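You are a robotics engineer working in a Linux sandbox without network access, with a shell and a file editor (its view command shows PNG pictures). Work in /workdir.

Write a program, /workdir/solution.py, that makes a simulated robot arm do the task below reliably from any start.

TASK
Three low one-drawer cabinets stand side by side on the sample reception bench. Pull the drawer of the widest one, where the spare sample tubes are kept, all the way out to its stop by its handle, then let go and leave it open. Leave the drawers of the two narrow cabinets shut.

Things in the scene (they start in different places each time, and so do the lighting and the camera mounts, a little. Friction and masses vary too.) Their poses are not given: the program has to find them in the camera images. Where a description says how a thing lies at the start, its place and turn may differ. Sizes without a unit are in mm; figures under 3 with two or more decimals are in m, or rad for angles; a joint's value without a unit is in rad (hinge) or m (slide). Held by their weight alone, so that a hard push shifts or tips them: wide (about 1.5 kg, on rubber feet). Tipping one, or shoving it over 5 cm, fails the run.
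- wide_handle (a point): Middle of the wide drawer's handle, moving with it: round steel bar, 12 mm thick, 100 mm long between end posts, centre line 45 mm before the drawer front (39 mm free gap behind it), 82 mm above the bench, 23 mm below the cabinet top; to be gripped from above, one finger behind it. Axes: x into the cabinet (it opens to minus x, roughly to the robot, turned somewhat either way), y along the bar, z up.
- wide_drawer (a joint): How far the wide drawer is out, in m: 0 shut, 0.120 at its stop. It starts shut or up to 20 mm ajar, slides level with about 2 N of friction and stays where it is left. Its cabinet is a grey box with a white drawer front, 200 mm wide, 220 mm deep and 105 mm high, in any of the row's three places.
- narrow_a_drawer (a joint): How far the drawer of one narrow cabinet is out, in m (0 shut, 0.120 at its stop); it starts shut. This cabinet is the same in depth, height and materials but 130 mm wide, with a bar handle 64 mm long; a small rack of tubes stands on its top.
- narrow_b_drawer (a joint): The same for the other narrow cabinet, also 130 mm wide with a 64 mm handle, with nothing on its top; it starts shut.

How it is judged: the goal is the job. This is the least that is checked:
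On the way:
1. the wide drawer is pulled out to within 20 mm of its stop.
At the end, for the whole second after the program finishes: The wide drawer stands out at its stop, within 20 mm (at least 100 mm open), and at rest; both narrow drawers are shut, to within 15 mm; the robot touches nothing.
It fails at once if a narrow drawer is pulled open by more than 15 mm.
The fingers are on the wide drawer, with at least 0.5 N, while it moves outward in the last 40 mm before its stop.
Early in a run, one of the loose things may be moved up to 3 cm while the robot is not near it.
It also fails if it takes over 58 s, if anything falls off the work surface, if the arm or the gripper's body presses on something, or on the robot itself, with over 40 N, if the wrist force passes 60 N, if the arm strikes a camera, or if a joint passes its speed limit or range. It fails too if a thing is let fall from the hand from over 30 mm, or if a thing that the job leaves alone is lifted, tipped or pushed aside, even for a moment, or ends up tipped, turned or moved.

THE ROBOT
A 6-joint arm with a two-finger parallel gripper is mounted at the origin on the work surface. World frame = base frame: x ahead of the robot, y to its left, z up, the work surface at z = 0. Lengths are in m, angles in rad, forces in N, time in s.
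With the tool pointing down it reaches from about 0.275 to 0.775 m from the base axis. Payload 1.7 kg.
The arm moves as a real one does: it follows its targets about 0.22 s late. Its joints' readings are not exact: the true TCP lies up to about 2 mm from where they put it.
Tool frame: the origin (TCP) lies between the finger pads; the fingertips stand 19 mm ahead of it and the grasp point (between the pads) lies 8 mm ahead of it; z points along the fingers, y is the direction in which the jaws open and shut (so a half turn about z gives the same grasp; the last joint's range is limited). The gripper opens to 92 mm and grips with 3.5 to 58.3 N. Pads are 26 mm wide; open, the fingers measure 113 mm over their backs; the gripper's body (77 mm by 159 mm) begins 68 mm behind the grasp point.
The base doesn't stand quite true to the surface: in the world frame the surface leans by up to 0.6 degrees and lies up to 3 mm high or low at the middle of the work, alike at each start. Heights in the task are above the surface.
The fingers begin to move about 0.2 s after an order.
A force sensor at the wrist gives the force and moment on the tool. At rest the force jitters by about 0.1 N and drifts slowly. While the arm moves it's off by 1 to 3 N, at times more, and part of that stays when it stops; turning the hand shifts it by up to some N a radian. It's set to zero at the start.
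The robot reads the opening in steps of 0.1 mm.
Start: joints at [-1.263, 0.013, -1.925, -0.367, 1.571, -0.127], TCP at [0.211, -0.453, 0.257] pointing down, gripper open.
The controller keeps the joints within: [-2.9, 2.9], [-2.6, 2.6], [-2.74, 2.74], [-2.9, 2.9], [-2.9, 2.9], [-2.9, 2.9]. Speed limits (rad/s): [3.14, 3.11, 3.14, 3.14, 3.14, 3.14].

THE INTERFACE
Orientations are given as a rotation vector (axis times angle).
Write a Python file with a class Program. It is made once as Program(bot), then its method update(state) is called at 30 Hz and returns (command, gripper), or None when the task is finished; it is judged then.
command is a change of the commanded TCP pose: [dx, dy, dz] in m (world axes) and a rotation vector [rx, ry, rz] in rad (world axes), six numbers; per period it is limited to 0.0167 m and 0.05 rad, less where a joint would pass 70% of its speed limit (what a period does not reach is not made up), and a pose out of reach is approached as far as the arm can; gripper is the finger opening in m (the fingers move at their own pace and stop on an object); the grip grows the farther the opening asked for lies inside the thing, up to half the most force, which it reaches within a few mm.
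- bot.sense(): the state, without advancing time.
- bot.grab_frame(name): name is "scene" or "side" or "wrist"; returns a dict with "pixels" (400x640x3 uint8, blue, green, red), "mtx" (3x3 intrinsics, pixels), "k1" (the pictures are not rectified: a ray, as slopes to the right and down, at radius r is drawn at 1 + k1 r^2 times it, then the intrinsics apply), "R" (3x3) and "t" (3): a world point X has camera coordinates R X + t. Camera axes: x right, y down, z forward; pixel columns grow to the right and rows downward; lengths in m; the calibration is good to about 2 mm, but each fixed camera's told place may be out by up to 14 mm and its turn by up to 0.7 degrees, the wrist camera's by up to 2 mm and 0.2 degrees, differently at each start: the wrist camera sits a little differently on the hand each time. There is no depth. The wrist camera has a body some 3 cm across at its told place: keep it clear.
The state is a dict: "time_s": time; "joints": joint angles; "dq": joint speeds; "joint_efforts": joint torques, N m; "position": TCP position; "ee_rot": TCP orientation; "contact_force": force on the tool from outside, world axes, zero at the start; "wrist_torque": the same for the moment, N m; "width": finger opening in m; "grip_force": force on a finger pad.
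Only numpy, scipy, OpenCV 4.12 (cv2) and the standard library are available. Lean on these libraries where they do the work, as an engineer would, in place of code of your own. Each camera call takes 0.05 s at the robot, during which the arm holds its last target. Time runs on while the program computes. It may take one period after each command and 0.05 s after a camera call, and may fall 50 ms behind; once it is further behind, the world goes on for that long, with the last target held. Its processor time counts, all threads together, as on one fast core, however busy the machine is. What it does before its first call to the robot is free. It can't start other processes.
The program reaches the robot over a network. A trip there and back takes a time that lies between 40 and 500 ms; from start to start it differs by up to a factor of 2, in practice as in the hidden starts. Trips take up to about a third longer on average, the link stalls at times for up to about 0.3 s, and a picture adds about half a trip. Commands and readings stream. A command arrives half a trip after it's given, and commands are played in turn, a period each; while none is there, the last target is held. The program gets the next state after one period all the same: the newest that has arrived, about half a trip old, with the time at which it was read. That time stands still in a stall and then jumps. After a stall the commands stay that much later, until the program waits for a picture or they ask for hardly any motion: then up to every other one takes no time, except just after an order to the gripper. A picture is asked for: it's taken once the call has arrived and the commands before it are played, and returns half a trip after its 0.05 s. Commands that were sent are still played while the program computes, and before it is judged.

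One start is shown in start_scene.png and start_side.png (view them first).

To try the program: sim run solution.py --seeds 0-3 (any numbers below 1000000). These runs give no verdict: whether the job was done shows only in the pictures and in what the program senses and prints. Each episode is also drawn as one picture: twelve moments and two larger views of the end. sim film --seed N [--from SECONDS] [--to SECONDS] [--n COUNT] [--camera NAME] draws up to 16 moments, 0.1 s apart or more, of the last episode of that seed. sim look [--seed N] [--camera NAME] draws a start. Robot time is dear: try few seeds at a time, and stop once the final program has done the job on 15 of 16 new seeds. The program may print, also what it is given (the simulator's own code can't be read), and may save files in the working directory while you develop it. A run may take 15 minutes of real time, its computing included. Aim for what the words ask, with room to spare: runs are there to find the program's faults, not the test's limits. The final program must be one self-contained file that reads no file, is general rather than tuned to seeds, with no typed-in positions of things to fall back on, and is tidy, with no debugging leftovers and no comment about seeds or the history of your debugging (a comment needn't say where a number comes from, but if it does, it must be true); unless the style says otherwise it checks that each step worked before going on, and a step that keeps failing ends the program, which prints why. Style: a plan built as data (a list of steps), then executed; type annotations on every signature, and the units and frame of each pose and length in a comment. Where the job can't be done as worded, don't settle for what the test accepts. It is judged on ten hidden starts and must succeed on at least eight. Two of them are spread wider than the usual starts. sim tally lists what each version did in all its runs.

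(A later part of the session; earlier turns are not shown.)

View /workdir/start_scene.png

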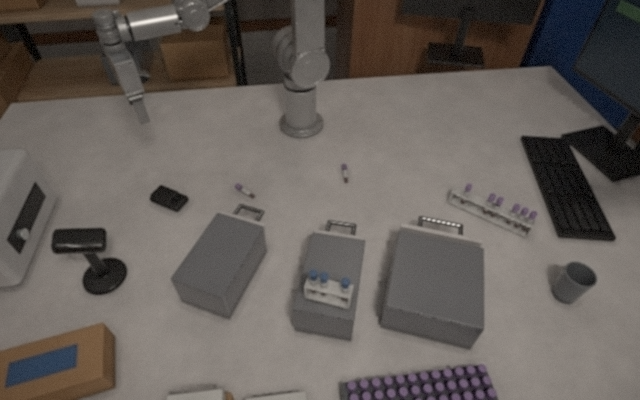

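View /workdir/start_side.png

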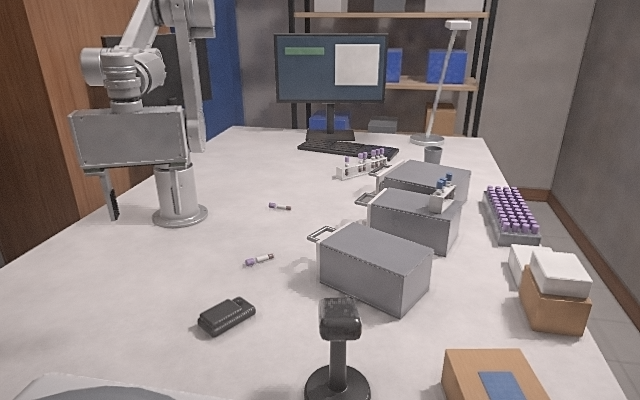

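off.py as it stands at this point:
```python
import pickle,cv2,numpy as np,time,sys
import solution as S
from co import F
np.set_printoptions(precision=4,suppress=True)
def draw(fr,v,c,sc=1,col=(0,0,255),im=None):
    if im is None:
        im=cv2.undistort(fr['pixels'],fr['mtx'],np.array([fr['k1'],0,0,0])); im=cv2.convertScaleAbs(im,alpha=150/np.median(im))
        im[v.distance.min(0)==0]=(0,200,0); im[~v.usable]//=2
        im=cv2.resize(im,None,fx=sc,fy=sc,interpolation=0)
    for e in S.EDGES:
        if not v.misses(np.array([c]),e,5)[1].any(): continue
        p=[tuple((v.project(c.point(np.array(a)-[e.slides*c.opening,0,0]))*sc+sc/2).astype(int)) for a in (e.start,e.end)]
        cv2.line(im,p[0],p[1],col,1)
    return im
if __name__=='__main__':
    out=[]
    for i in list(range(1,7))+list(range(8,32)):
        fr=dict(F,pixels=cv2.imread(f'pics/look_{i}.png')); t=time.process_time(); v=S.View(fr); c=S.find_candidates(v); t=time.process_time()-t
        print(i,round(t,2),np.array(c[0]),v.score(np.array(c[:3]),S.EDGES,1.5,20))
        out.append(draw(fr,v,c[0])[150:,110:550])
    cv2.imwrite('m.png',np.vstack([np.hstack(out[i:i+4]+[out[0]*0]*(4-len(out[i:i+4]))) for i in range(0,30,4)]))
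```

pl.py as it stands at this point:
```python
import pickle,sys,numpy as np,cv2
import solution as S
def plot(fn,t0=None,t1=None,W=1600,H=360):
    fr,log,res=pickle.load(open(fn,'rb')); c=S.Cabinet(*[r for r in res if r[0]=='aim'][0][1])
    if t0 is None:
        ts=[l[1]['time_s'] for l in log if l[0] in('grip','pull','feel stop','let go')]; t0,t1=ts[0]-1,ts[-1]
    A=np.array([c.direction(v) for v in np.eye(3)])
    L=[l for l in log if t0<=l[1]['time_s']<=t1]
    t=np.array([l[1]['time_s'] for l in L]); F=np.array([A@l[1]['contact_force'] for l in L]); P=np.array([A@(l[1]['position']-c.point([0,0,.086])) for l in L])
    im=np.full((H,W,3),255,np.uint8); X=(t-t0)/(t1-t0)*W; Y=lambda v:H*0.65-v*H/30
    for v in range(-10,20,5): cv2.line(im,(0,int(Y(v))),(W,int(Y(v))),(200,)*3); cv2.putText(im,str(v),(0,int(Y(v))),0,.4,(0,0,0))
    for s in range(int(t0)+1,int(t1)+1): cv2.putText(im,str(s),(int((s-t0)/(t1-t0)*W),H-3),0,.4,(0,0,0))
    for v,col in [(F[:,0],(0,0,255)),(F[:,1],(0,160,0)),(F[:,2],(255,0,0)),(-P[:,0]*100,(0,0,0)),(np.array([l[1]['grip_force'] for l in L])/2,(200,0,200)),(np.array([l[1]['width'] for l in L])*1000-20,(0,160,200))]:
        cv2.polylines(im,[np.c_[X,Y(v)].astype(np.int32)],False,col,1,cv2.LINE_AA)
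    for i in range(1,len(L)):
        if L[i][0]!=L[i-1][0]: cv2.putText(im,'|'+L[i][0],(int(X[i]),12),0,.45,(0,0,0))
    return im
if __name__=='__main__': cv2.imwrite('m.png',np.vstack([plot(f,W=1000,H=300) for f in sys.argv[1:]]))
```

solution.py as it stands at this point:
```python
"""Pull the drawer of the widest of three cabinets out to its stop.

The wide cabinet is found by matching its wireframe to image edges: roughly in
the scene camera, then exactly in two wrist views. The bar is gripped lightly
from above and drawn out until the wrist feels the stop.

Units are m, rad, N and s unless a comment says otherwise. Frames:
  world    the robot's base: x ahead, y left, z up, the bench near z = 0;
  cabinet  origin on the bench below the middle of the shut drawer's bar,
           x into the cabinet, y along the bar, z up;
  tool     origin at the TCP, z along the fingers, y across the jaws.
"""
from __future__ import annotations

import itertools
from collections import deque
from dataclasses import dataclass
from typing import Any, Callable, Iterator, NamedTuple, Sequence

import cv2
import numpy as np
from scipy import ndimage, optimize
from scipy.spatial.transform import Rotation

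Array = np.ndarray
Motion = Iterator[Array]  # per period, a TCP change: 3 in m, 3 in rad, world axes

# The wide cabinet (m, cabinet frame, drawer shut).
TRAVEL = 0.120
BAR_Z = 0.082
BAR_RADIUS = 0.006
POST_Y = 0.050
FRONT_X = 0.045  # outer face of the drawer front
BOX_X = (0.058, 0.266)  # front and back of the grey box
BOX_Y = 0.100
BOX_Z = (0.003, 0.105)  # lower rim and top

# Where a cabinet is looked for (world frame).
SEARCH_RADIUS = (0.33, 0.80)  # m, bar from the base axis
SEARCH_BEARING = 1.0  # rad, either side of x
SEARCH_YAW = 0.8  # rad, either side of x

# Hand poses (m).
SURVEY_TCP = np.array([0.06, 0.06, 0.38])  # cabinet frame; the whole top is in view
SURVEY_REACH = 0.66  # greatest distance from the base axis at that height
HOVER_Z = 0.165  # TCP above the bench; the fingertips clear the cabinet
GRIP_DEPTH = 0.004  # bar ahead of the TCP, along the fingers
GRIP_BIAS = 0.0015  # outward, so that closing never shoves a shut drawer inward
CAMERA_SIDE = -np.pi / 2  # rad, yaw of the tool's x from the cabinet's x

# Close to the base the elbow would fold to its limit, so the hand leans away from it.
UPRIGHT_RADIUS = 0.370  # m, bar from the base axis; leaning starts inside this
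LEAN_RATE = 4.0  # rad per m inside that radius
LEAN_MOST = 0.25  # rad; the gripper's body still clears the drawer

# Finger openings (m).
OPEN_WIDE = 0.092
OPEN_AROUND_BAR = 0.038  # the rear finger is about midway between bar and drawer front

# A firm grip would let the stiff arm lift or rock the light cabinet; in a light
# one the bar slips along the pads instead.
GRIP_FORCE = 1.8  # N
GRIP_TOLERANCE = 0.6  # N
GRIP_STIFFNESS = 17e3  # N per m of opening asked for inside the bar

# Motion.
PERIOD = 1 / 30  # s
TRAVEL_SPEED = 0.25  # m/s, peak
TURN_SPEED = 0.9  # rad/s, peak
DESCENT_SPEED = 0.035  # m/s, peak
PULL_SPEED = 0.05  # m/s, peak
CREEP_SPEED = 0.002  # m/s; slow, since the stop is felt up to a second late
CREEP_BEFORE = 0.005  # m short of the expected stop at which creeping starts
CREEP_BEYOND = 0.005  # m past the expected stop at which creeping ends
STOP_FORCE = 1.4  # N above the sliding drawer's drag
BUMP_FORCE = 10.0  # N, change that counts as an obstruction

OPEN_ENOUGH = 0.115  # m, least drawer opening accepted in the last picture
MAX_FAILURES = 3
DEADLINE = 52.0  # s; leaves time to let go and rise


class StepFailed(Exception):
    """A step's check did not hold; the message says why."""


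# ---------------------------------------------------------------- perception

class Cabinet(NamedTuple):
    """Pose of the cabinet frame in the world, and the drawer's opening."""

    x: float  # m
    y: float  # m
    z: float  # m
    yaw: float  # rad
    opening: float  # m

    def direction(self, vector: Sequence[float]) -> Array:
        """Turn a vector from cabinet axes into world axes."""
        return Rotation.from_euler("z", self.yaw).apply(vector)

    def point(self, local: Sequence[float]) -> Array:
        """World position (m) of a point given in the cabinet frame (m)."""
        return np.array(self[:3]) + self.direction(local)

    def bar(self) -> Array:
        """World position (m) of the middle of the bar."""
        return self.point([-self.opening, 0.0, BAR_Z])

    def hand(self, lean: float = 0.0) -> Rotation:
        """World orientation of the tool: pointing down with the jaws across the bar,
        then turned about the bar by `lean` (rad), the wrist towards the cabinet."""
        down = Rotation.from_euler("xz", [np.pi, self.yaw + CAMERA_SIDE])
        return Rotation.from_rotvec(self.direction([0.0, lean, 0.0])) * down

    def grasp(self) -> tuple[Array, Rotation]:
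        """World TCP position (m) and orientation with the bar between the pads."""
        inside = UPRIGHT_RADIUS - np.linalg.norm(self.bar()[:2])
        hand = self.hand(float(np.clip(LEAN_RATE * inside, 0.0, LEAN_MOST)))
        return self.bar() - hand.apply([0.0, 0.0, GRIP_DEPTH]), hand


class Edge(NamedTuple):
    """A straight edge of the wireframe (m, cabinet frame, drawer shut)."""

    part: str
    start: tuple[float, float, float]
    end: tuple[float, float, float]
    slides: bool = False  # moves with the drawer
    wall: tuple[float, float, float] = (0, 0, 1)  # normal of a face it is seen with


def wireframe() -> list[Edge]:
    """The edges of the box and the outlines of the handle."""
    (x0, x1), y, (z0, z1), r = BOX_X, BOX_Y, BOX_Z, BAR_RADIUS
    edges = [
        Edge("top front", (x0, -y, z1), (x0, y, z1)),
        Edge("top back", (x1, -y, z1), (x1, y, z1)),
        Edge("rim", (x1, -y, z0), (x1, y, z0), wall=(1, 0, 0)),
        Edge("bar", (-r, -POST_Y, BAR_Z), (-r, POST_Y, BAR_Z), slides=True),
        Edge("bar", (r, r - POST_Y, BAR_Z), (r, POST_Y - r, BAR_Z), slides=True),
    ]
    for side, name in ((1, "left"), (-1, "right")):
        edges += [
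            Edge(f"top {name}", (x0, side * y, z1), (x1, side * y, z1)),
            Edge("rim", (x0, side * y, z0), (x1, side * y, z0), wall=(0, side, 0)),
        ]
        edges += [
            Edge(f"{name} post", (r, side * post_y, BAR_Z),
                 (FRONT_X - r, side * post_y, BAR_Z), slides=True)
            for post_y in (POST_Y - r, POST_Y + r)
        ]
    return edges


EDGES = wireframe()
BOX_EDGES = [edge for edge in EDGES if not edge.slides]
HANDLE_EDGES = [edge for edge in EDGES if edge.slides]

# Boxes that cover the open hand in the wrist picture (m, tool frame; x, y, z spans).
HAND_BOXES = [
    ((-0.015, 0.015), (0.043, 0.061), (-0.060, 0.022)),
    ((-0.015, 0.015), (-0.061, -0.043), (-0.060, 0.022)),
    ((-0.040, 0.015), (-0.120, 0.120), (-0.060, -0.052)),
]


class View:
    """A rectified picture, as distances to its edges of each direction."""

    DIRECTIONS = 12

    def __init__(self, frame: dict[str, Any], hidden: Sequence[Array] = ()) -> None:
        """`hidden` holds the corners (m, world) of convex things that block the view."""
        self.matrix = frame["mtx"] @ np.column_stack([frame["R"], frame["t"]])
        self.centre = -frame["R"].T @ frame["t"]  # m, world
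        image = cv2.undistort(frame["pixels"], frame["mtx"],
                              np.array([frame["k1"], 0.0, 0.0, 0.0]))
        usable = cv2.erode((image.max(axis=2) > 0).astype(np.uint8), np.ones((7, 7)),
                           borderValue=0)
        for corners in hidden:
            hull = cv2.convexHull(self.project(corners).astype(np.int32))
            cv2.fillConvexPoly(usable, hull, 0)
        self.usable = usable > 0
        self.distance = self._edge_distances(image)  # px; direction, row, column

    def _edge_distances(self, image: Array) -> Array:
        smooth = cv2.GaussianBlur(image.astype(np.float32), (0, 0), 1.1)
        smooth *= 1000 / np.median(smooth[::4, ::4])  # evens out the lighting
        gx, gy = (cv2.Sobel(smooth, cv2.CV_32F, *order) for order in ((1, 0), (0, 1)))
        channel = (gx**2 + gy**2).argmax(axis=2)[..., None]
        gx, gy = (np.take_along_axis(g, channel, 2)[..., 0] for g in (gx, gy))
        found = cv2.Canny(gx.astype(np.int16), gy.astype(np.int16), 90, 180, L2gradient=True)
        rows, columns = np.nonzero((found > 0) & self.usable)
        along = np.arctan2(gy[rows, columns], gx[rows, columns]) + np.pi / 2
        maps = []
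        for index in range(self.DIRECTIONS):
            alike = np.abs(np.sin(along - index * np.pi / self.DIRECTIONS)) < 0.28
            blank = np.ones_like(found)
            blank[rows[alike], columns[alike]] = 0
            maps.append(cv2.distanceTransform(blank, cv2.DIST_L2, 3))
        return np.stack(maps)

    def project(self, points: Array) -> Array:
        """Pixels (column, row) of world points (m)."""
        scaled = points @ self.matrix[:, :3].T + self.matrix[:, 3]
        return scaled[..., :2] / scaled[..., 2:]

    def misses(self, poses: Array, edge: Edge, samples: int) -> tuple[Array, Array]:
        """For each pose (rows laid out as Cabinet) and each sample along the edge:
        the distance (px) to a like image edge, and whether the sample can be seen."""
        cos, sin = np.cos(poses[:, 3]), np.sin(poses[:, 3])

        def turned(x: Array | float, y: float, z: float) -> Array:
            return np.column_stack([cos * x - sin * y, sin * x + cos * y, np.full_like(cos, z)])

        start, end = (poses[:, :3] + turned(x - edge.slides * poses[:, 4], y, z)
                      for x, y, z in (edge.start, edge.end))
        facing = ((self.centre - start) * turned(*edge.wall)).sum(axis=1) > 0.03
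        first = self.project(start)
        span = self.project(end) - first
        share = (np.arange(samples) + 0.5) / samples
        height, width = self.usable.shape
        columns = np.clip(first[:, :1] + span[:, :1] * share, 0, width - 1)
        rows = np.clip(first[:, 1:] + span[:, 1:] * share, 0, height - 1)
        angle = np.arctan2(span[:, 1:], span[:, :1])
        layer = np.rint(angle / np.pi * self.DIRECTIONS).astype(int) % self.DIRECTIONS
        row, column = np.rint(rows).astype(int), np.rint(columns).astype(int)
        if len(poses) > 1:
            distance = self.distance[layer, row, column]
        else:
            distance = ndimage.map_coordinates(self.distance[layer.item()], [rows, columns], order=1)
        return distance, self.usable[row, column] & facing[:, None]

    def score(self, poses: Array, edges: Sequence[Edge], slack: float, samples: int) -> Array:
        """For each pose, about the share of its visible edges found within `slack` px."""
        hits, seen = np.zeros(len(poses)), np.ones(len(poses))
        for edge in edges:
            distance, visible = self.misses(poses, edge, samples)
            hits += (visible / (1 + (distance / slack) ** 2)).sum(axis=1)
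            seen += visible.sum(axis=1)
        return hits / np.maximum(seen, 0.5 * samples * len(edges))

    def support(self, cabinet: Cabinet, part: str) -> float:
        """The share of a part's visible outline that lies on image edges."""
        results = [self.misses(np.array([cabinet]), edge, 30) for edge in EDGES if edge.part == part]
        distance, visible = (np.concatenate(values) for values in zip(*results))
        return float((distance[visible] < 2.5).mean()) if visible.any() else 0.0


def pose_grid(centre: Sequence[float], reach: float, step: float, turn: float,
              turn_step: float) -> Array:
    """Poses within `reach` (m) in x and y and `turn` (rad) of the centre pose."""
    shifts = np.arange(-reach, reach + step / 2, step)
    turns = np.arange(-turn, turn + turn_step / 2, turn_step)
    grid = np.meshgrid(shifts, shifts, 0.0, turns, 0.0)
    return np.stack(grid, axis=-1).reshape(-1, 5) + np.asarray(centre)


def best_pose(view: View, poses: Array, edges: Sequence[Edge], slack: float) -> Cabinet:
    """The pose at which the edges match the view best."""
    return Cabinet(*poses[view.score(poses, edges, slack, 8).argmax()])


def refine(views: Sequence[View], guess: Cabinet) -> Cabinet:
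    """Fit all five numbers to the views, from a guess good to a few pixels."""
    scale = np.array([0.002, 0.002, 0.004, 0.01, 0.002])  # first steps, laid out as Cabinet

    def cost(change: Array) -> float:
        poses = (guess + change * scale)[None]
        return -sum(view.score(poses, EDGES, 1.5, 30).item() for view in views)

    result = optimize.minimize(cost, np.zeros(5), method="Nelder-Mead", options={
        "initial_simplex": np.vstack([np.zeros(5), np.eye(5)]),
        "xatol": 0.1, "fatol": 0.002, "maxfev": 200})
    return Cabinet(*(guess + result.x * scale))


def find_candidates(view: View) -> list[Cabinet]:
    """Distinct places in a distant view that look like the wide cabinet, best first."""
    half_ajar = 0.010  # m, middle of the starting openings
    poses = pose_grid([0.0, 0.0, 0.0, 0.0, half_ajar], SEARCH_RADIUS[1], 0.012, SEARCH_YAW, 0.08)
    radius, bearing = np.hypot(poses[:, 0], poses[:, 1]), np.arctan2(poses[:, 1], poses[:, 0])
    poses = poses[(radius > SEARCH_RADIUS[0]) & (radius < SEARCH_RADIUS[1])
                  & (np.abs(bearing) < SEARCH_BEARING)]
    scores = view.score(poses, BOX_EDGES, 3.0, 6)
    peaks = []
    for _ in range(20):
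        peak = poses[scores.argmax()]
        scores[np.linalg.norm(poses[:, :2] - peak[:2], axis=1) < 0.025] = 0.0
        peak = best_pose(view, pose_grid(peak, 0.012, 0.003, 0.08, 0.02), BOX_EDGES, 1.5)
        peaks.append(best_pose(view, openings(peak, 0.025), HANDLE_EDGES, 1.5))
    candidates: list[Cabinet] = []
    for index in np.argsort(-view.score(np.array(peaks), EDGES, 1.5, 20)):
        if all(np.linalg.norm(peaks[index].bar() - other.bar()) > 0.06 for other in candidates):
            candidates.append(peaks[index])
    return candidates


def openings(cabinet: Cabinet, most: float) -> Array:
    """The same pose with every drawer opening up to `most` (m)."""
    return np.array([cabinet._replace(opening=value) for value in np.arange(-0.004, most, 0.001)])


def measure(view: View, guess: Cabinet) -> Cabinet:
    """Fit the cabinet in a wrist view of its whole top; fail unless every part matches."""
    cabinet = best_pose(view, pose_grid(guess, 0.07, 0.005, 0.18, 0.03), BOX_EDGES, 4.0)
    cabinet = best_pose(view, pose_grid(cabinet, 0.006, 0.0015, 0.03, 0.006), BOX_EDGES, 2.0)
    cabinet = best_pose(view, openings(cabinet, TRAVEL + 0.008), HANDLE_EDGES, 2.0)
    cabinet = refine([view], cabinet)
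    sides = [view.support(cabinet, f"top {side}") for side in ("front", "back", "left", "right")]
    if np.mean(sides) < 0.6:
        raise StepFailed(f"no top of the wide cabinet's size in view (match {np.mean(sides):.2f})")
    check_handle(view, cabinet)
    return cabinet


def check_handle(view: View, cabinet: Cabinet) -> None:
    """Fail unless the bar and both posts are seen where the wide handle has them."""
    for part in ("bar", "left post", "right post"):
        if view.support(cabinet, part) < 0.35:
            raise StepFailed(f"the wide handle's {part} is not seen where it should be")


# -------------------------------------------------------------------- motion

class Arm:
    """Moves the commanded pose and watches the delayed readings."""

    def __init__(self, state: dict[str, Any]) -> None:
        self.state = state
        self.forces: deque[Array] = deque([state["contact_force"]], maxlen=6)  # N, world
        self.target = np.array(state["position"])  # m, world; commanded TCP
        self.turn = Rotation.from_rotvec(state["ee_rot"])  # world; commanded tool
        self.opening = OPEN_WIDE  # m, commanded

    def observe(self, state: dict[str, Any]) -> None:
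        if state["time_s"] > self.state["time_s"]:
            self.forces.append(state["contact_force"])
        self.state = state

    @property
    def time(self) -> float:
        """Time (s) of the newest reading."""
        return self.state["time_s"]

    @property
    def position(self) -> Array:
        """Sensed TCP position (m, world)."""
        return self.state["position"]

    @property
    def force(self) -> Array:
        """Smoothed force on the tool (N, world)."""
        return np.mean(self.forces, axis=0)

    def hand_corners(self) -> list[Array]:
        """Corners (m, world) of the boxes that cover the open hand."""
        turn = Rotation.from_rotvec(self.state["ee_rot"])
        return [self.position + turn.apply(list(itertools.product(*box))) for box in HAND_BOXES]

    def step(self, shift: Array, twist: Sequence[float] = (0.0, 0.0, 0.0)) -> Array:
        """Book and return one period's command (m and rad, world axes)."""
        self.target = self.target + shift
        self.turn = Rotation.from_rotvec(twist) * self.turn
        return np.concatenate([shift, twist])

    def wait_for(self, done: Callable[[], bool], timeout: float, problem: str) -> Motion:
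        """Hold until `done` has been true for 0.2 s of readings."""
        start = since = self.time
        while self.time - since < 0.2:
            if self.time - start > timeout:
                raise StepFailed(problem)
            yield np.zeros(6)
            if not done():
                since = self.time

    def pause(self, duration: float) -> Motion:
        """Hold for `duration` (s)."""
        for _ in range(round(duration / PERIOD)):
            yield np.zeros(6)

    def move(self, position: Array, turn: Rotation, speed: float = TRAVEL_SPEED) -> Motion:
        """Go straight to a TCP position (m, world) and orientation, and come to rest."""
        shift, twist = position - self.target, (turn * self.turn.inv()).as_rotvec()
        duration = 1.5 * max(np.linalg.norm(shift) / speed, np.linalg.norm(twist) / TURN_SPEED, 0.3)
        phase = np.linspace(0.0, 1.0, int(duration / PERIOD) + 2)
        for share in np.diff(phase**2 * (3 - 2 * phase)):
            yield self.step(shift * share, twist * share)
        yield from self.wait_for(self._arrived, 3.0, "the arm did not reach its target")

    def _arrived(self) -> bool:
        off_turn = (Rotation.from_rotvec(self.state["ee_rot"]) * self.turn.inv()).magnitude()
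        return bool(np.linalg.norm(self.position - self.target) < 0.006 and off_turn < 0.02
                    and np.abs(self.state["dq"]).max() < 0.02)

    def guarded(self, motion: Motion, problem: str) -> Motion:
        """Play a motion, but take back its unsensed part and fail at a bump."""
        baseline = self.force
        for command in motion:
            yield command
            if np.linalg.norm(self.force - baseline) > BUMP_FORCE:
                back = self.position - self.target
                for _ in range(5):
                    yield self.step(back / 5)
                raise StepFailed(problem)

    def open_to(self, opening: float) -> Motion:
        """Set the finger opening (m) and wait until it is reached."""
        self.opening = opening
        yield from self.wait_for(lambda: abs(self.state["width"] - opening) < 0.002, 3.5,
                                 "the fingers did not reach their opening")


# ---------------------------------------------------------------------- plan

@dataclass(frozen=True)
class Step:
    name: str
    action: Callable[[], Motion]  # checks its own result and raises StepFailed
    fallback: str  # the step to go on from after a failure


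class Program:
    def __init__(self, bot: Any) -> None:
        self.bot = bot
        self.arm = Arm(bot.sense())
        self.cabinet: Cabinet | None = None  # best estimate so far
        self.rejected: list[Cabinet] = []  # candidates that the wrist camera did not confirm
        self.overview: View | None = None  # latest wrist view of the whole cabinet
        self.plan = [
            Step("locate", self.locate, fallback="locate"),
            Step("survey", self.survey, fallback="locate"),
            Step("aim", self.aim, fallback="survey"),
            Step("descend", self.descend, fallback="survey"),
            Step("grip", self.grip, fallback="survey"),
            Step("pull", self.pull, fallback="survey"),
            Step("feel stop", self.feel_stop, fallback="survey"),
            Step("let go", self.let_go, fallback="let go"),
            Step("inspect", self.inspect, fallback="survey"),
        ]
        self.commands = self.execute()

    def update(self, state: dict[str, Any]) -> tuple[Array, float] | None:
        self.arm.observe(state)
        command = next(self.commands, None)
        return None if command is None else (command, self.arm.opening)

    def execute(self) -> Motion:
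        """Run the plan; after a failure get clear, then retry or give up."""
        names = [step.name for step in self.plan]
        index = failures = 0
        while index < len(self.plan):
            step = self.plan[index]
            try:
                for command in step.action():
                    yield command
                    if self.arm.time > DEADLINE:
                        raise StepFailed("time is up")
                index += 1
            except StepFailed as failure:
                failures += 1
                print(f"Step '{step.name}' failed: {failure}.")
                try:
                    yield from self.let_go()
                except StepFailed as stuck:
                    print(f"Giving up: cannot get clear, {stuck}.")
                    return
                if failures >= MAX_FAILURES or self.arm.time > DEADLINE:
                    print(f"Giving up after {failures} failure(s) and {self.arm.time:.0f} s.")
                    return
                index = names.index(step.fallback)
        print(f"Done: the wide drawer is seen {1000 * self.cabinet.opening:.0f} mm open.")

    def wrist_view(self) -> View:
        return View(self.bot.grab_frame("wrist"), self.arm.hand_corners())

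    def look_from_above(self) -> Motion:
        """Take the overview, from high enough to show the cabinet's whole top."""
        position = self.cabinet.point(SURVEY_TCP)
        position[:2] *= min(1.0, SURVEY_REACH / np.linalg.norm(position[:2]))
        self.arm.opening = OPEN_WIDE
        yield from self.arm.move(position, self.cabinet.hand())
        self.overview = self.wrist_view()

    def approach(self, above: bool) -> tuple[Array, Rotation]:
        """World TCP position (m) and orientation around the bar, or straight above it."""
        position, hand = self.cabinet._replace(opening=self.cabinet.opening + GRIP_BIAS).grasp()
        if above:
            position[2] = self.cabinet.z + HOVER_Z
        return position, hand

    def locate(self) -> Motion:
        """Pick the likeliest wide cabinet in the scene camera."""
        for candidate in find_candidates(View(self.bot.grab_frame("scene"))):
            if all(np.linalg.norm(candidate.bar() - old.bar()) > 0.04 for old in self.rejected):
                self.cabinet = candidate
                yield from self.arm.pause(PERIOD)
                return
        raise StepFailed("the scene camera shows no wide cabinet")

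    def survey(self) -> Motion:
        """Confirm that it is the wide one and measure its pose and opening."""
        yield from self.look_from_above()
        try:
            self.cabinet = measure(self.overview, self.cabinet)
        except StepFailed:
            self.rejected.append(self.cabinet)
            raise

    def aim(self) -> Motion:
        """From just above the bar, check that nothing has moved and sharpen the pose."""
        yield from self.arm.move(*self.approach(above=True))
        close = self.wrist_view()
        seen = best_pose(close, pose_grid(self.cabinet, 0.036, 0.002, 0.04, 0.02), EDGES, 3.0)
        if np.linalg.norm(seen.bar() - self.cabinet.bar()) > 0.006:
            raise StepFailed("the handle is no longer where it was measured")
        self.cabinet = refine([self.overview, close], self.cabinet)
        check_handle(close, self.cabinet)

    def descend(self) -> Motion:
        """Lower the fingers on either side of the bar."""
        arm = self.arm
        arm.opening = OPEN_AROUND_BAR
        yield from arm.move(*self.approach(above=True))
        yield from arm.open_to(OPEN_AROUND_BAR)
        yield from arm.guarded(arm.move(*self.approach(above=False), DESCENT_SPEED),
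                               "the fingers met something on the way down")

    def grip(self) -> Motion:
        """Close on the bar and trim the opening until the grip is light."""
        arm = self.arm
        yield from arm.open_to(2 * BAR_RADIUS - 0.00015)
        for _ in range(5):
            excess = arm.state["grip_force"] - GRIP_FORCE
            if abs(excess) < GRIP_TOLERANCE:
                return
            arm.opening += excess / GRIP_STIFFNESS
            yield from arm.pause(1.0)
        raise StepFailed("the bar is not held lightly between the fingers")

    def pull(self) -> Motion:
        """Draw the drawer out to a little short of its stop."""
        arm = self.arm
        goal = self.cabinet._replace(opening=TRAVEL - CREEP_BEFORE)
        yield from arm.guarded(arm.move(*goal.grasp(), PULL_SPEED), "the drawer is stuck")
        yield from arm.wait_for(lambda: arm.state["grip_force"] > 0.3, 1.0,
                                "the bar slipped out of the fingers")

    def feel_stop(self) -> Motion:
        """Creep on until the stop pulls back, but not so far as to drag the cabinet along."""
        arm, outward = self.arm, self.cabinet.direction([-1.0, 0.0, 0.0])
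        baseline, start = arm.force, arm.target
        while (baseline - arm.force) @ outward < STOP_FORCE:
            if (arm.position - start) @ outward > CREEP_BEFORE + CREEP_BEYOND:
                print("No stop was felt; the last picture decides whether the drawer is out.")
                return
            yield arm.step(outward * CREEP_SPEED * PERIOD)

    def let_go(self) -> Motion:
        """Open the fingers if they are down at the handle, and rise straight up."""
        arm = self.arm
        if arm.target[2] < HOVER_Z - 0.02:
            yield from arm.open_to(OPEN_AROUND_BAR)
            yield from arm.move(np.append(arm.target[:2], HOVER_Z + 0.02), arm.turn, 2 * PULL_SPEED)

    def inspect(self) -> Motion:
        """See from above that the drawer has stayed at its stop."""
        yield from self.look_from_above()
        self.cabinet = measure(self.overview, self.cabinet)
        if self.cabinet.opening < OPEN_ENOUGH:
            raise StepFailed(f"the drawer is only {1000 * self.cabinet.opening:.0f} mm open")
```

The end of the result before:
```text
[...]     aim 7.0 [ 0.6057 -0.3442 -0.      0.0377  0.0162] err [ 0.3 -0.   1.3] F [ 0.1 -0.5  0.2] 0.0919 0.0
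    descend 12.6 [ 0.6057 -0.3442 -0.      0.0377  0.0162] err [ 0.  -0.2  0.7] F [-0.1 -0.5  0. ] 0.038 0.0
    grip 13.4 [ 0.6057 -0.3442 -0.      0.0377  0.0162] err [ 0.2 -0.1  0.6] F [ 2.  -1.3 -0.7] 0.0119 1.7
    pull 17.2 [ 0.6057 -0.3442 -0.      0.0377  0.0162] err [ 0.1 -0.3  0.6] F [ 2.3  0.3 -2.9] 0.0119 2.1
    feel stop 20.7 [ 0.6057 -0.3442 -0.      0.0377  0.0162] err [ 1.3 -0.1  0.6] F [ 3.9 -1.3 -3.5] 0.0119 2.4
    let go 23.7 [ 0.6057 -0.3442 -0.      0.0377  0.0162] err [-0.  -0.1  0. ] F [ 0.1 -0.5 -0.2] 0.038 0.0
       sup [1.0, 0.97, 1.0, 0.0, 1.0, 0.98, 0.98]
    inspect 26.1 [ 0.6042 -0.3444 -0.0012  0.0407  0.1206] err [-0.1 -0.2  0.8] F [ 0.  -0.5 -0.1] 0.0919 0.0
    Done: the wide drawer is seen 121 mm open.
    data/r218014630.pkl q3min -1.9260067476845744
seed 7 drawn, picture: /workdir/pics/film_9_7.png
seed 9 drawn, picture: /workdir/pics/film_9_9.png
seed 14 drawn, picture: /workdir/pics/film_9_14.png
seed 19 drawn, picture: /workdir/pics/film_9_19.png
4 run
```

```bash
cd /workdir; cat > ov.py <<'E'
from off import *
rows=[]
for fn in sys.argv[1:]:
    fr,log,res=pickle.load(open(fn,'rb')); cs=[S.Cabinet(*r[1]) for r in res if r[0] in('survey','aim','inspect')]
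    rows.append(np.hstack([draw(f[1],S.View(f[1],f[2]),c) for f,c in zip([f for f in fr if f[0]=='wrist'][:3],cs)]))
cv2.imwrite('o.png',np.vstack(rows))
E
python3 ov.py data/r*; python3 pl.py data/r*
```

View /workdir/o.png

View /workdir/m.png

View /workdir/pics/film_9_9.png

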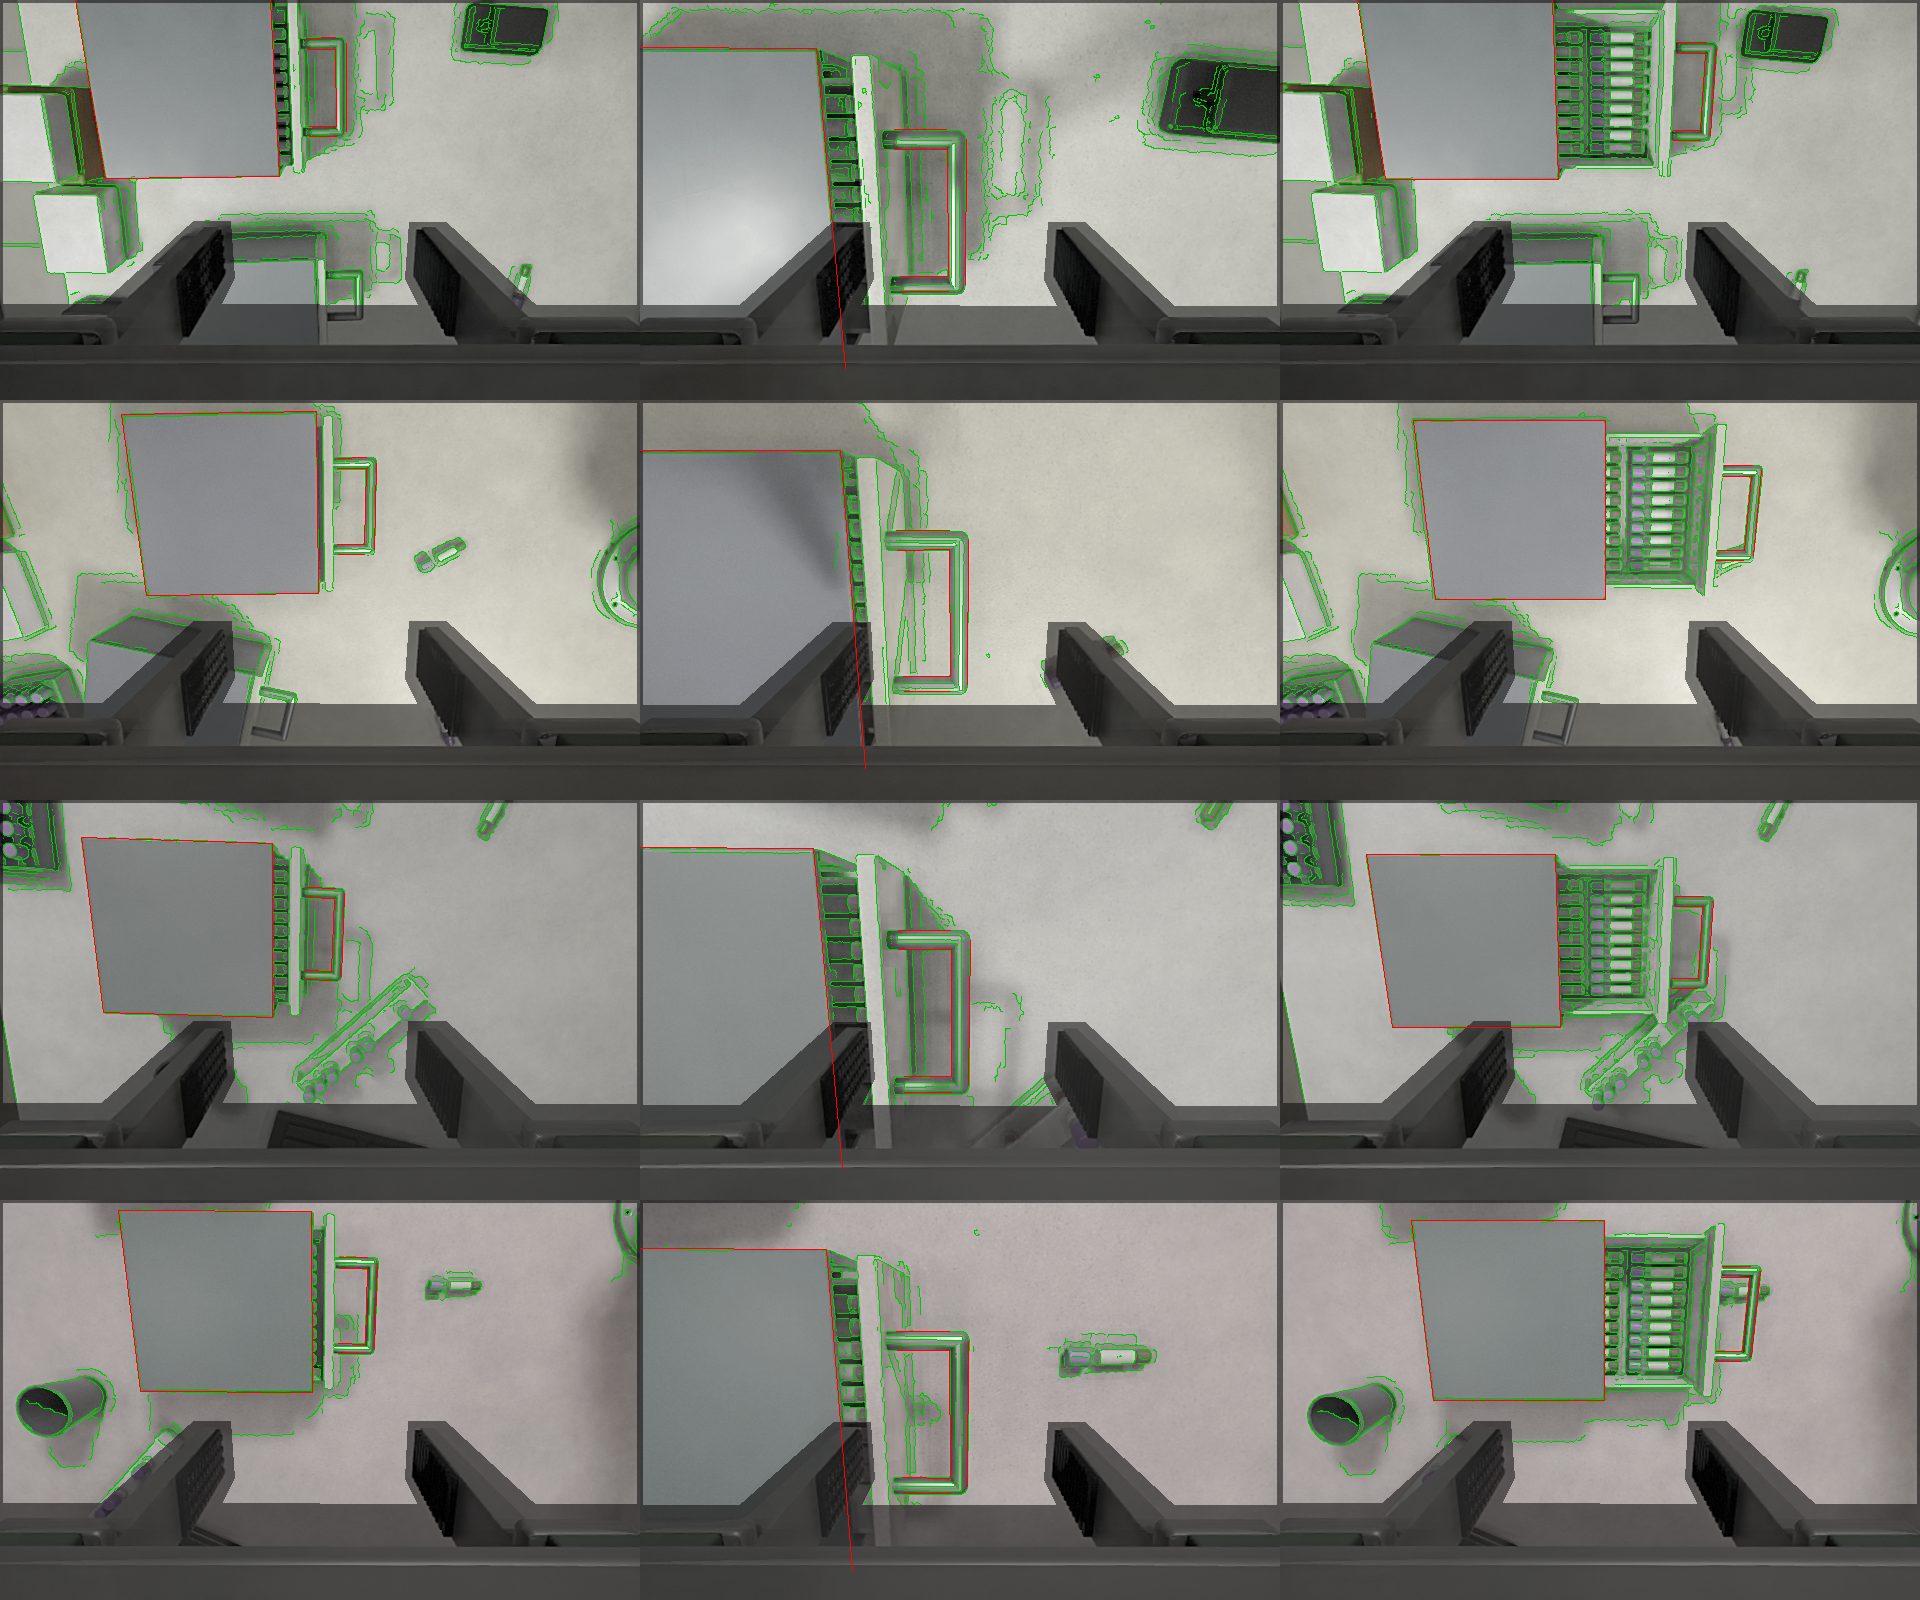

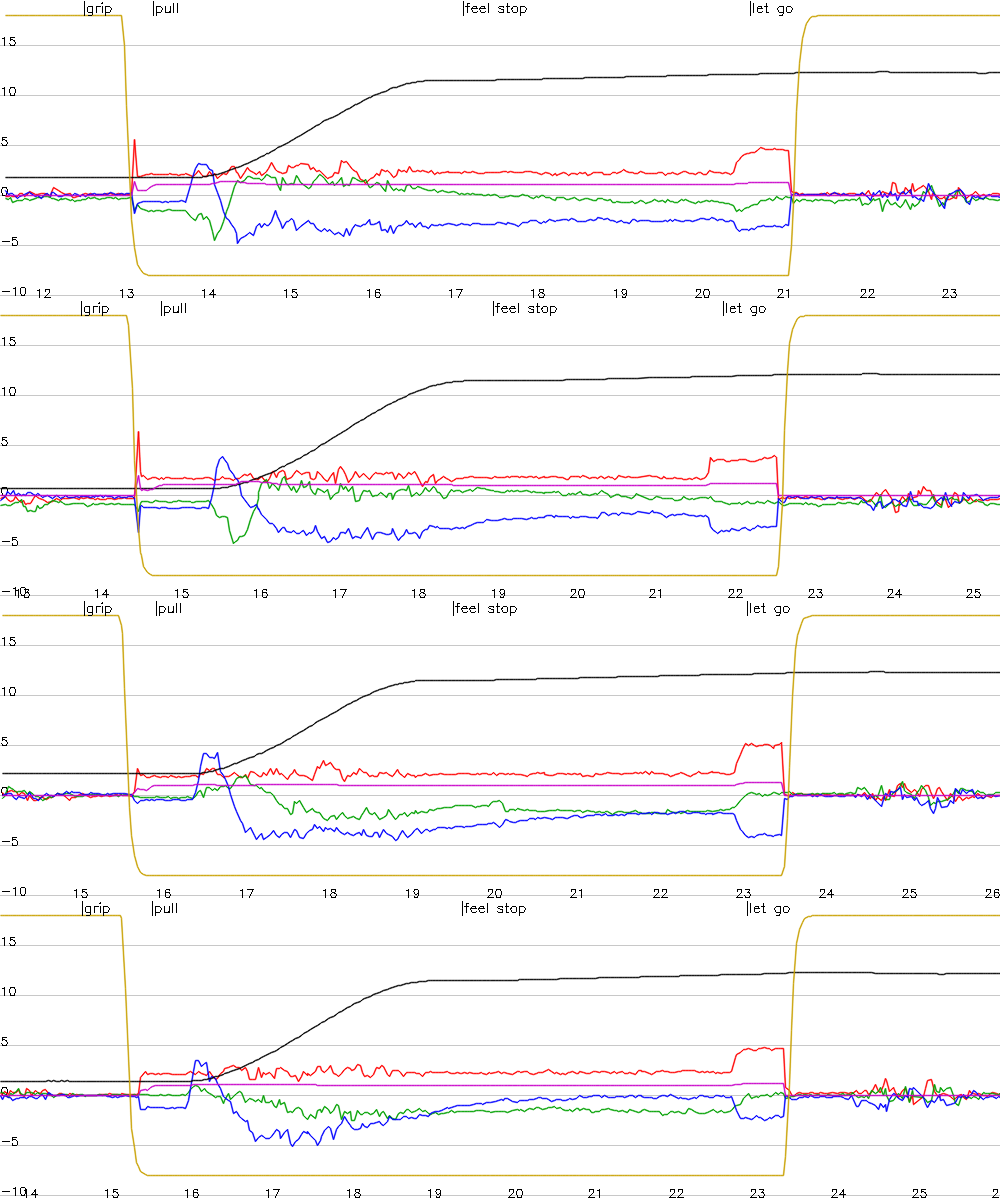

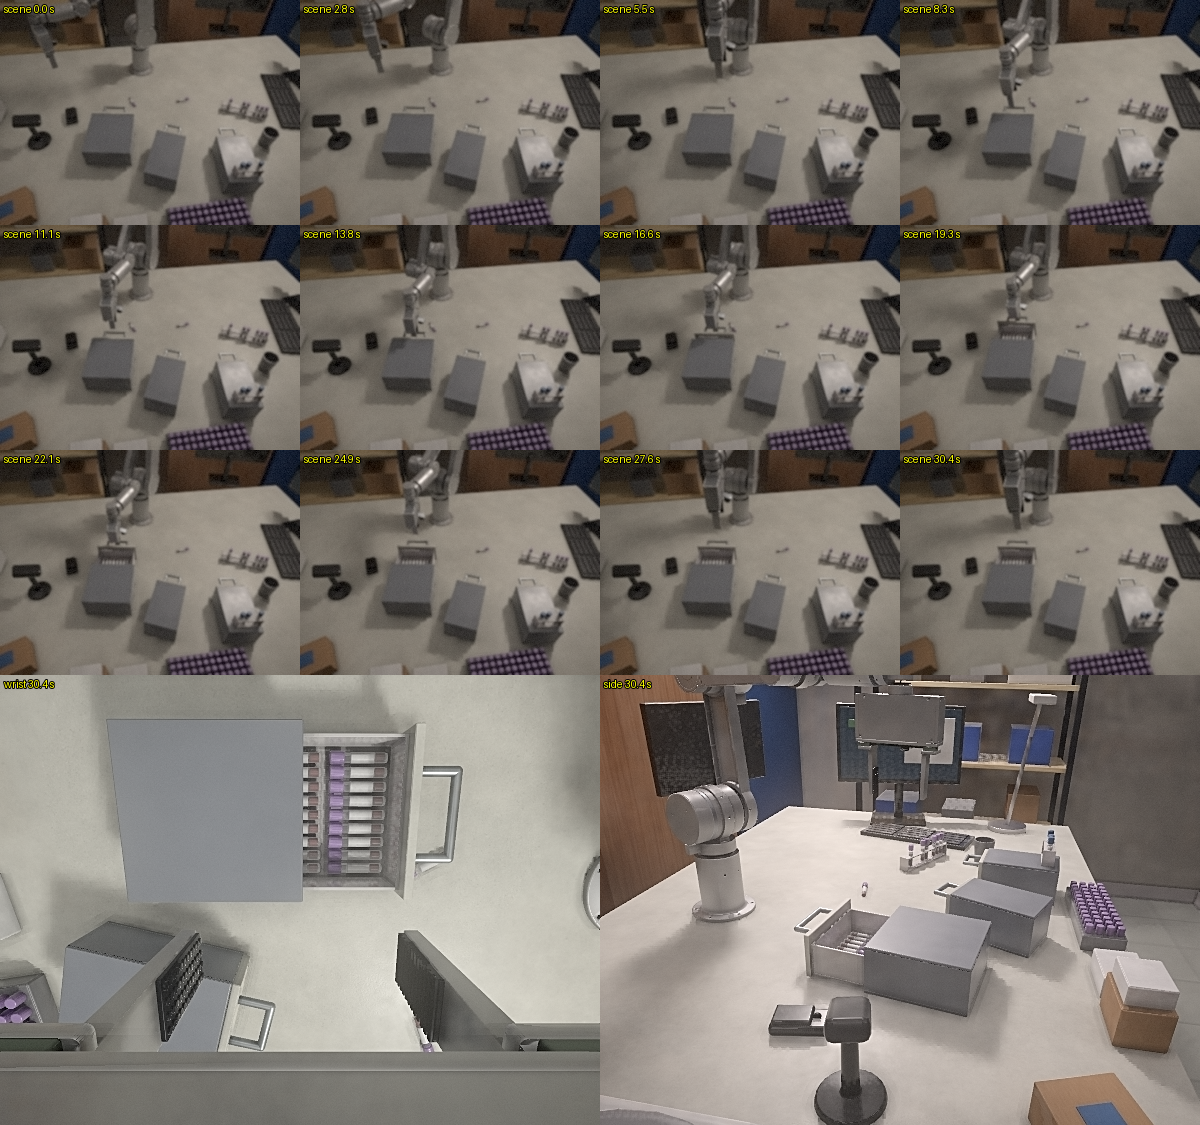

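```bash
cd /workdir; python3 - <<'E'
s=open('solution.py').read()
def rep(a,b):
    global s
    assert s.count(a)==1,a
    s=s.replace(a,b)
rep('[0.06, 0.06, 0.38]','[0.06, 0.052, 0.38]')
rep('''        position[:2] *= min(1.0, SURVEY_REACH / np.linalg.norm(position[:2]))
''','''        inward = self.cabinet.direction([1.0, 0.0, 0.0])
        ahead = position @ inward
        aside_squared = position[:2] @ position[:2] - ahead**2
        position -= inward * max(0.0, ahead - np.sqrt(max(0.0, SURVEY_REACH**2 - aside_squared)))
''')
rep('''GRIP_DEPTH =''','''AIM_SHIFT = 0.012  # along the bar, so that the hand hides neither post
GRIP_DEPTH =''')
rep('''        yield from self.arm.move(*self.approach(above=True))
        close''','''        position, hand = self.approach(above=True)
        yield from self.arm.move(position + self.cabinet.direction([0.0, AIM_SHIFT, 0.0]), hand)
        close''')
rep('''        """Take the overview, from high enough to show the cabinet's whole top."""''','''        """Take the overview, backing off along the drawer's line if it is out of reach."""''')
rep('''    fallback: str  # the step to go on from after a failure''','''    retry_from: str  # the step to go on from after a failure''')
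s=s.replace('fallback=','retry_from=').replace('step.fallback','step.retry_from')
open('solution.py','w').write(s)
E
sed -i 's/st.fallback/st.retry_from/' tail.py
cat solution.py tail.py > dbg.py; cat >> dbg.py <<'E'
_fc=find_candidates
def find_candidates(v):
    c=_fc(v); w=c[0]; p=w.point([0,0.215,0]); return [w._replace(x=p[0],y=p[1])]+c
E
mv data/r* old/; sim run dbg.py --seeds 7
```

```text
seed 7: ran (32.17 s, 1.14 s of it while the program computed)
  peaks (forces smoothed over 0.04 s; joint_speed as a share of its limit): {'wrist_N': 5.47, 'joint_speed': 0.27}
  printed:
    Step 'survey' failed: the wide handle's left post is not seen where it should be.
       sup [1.0, 0.97, 1.0, 1.0, 1.0, 1.0, 1.0]
    survey 8.4 [ 0.6054 -0.3442 -0.0007  0.0369  0.0169] err [0.2 0.4 0.7] F [ 0.2 -0.6 -0.3] 0.0919 0.0
    aim 11.1 [ 0.6056 -0.3442 -0.0005  0.0372  0.0181] err [ 0.2 -0.2  1.1] F [ 0.3 -0.2 -0.1] 0.0919 0.0
    descend 17.1 [ 0.6056 -0.3442 -0.0005  0.0372  0.0181] err [ 0.1 -0.2  0.7] F [ 0.1 -0.5  0. ] 0.038 0.0
    grip 18.0 [ 0.6056 -0.3442 -0.0005  0.0372  0.0181] err [ 0.2 -0.2  0.6] F [ 1.9 -0.2 -0.5] 0.0119 1.7
    pull 21.6 [ 0.6056 -0.3442 -0.0005  0.0372  0.0181] err [ 0.1 -0.3  0.5] F [ 2.1 -0.5 -3.8] 0.0119 2.0
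    feel stop 24.9 [ 0.6056 -0.3442 -0.0005  0.0372  0.0181] err [ 1.2 -0.1  0.6] F [ 3.6 -1.3 -3.5] 0.0119 2.3
    let go 28.0 [ 0.6056 -0.3442 -0.0005  0.0372  0.0181] err [-0.  -0.1  0.1] F [ 0.1 -0.7 -0. ] 0.038 0.0
       sup [1.0, 0.97, 1.0, 1.0, 1.0, 1.0, 1.0]
    inspect 30.2 [ 0.6049 -0.3441 -0.0018  0.0375  0.1219] err [-0.1 -0.2  0.7] F [ 0.  -0.3  0.1] 0.0919 0.0
    Done: the wide drawer is seen 122 mm open.
    data/r218081048.pkl q3min -1.9400438572526713
seed 7 drawn, picture: /workdir/pics/film_10_7.png
1 run
```

```bash
cd /workdir; cat > neg.py <<'E'
from off import *
import glob
P=('top front','top back','top left','top right','bar','left post','right post')
def fit(v,g):
    c=S.best_pose(v,S.pose_grid(g,.07,.005,.18,.03),S.BOX_EDGES,4.); c=S.best_pose(v,S.pose_grid(c,.006,.0015,.03,.006),S.BOX_EDGES,2.)
    return S.refine([v],S.best_pose(v,S.openings(c,.128),S.HANDLE_EDGES,2.))
fr,log,res=pickle.load(open('data/r218081048.pkl','rb')); f=fr[1]; v=S.View(f[1],f[2]); g=S.Cabinet(*f[3])
for dy in (-.08,-.04,0,.04,.08):
    c=fit(v,g._replace(y=g.y+dy)); print('narrow',np.array(c),np.array([v.support(c,p) for p in P]))
for fn in sorted(glob.glob('old/r*')):
    fr,log,res=pickle.load(open(fn,'rb')); c=S.Cabinet(*[r[1] for r in res if r[0]=='aim'][0]); f=fr[2]; v=S.View(f[1],f[2])
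    print('close',np.array([v.support(c,p) for p in P[4:]]))
E
python3 neg.py
```

```text
narrow [ 0.5569 -0.1184  0.0041  0.0908  0.0065] [0.5667 0.5667 0.7    0.     0.5    0.     0.5   ]
narrow [ 0.5571 -0.1065 -0.0043  0.0476  0.0037] [0.6333 0.6333 1.     0.     0.6833 0.4167 0.5   ]
narrow [ 0.5509 -0.0451 -0.001   0.0887  0.0003] [0.6333 0.9048 0.5909 0.8333 0.5667 0.     0.5   ]
narrow [ 0.55   -0.045  -0.0009  0.0871 -0.001 ] [0.6333 0.9048 0.5652 0.8    0.55   0.     0.5   ]
narrow [ 0.55   -0.045  -0.0009  0.0871 -0.001 ] [0.6333 0.9048 0.5652 0.8    0.55   0.     0.5   ]
close [1. 1. 1.]
close [1. 1. 1.]
close [1. 1. 1.]
close [0.6    1.     0.9167]
close [1.     1.     0.9333]
close [1.     0.9167 0.8833]
close [1. 1. 1.]
```

```bash
cd /workdir; python3 - <<'E'
s=open('solution.py').read()
a=s.index('    for part in ("bar", "left post", "right post"):'); b=s.index('\n\n# -------------------------------------------------------------------- motion')
s=s[:a]+'''    parts = [view.support(cabinet, part) for part in ("bar", "left post", "right post")]
    if min(parts) < 0.35 or np.mean(parts) < 0.67:
        raise StepFailed(f"no handle of the wide drawer's size in view (match {np.mean(parts):.2f})")
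'''+s[b:]
open('solution.py','w').write(s)
E
cat solution.py tail.py > dbg.py; mv data/r* old/; sim run dbg.py --seeds 100-103 | grep -vE '^    (descend|pull|let go)'
```

```text
seed 100: ran (29.27 s, 0.77 s of it while the program computed)
  peaks (forces smoothed over 0.04 s; joint_speed as a share of its limit): {'wrist_N': 4.8, 'joint_speed': 0.3}
  printed:
       sup [1.0, 1.0, 0.97, 1.0, 1.0, 1.0, 1.0]
    survey 4.4 [ 0.5786 -0.3517 -0.0016 -0.0936  0.0098] err [-0.2 -0.3  0.8] F [-0.8  0.2  0.3] 0.0919 0.0
    aim 7.4 [ 0.5777 -0.3511  0.0013 -0.0923  0.0083] err [ 0.3 -0.1  1.2] F [-0.7  0.   0.1] 0.0919 0.0
    grip 14.7 [ 0.5777 -0.3511  0.0013 -0.0923  0.0083] err [ 0.2 -0.2  0.5] F [ 1.   0.2 -0.3] 0.0119 1.7
    feel stop 21.2 [ 0.5777 -0.3511  0.0013 -0.0923  0.0083] err [ 1.5 -0.3  0.6] F [ 2.6 -0.7 -2.7] 0.0119 2.2
       sup [0.83, 1.0, 0.93, 1.0, 1.0, 1.0, 1.0]
    inspect 27.0 [ 0.5763 -0.3512  0.001  -0.0943  0.1187] err [-0.1 -0.2  0.8] F [-0.6  0.2  0.2] 0.0919 0.0
    Done: the wide drawer is seen 119 mm open.
    data/r218127402.pkl q3min -1.9260123114382814
seed 101: ran (33.42 s, 0.78 s of it while the program computed)
  peaks (forces smoothed over 0.04 s; joint_speed as a share of its limit): {'wrist_N': 5.11, 'joint_speed': 0.29}
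  printed:
       sup [1.0, 1.0, 1.0, 1.0, 1.0, 1.0, 1.0]
    survey 4.9 [ 0.4904 -0.1648 -0.0022 -0.0936  0.0068] err [-0.2 -0.3  0.5] F [0.9 0.2 0.1] 0.0919 0.0
    aim 8.1 [ 0.4903 -0.1643  0.0007 -0.0928  0.0062] err [ 0.3 -0.1  1. ] F [0.7 0.4 0.2] 0.0919 0.0
    grip 15.6 [ 0.4903 -0.1643  0.0007 -0.0928  0.0062] err [ 0.1 -0.2  0.5] F [ 2.7  0.3 -1.1] 0.0119 1.7
    feel stop 24.8 [ 0.4903 -0.1643  0.0007 -0.0928  0.0062] err [ 1.4 -0.3  0.5] F [ 4.3 -0.2 -3.6] 0.0119 2.1
       sup [0.93, 1.0, 1.0, 1.0, 1.0, 0.98, 1.0]
    inspect 31.1 [ 0.4852 -0.1647 -0.0011 -0.0913  0.1206] err [-0.2 -0.2  0.5] F [ 0.7  0.  -0.1] 0.0919 0.0
    Done: the wide drawer is seen 121 mm open.
    data/r218130058.pkl q3min -2.5119098956187393
seed 102: ran (33.42 s, 0.72 s of it while the program computed)
  peaks (forces smoothed over 0.04 s; joint_speed as a share of its limit): {'wrist_N': 5.79, 'joint_speed': 0.31}
  printed:
       sup [1.0, 0.9, 1.0, 0.9, 1.0, 0.78, 1.0]
    survey 7.3 [ 0.5643  0.3379 -0.0022 -0.057   0.0024] err [-0.1 -0.4  0.7] F [-0.   0.2  0.1] 0.0919 0.0
    aim 10.4 [ 0.5643  0.3385 -0.002  -0.0597  0.0029] err [0.1 0.1 1.2] F [-0.1  0.1  0. ] 0.0919 0.0
    grip 17.6 [ 0.5643  0.3385 -0.002  -0.0597  0.0029] err [ 0.2 -0.2  0.5] F [ 2.1  1.3 -0.9] 0.0119 1.9
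    feel stop 25.4 [ 0.5643  0.3385 -0.002  -0.0597  0.0029] err [ 1.6 -0.6  0.5] F [ 3.8  1.  -4.1] 0.0119 2.2
       sup [1.0, 1.0, 1.0, 0.93, 1.0, 1.0, 1.0]
    inspect 31.2 [ 0.5627  0.3379 -0.0021 -0.0565  0.1193] err [-0.1 -0.4  0.8] F [-0.1  0.2 -0.1] 0.0919 0.0
    Done: the wide drawer is seen 119 mm open.
    data/r218130868.pkl q3min -2.189601138667337
seed 103: ran (27.8 s, 0.77 s of it while the program computed)
  peaks (forces smoothed over 0.04 s; joint_speed as a share of its limit): {'wrist_N': 7.47, 'joint_speed': 0.27}
  printed:
       sup [0.93, 1.0, 1.0, 1.0, 1.0, 0.98, 0.98]
    survey 4.2 [ 0.4569 -0.1784 -0.0013 -0.0185  0.0019] err [-0.2 -0.4  0.5] F [-0.3 -0.5 -0. ] 0.0919 0.0
    aim 7.0 [ 0.4564 -0.1784 -0.0003 -0.0165  0.0005] err [ 0.3 -0.1  1. ] F [-0.1 -0.4 -0.1] 0.0919 0.0
    grip 13.8 [ 0.4564 -0.1784 -0.0003 -0.0165  0.0005] err [ 0.1 -0.2  0.6] F [ 2.  -0.9 -1.1] 0.0119 1.3
    feel stop 20.3 [ 0.4564 -0.1784 -0.0003 -0.0165  0.0005] err [ 1.2 -0.3  0.6] F [ 3.5 -1.  -4.9] 0.0119 2.5
       sup [0.83, 0.97, 1.0, 0.97, 1.0, 1.0, 0.8]
    inspect 25.9 [ 0.455  -0.1785 -0.0004 -0.0164  0.1183] err [-0.2 -0.3  0.7] F [-0.2 -0.4 -0.1] 0.0919 0.0
    Done: the wide drawer is seen 118 mm open.
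    data/r218126206.pkl q3min -2.5665431259519544
seed 100 drawn, picture: /workdir/pics/film_14_100.png
seed 101 drawn, picture: /workdir/pics/film_14_101.png
seed 102 drawn, picture: /workdir/pics/film_14_102.png
seed 103 drawn, picture: /workdir/pics/film_14_103.png
4 run
```

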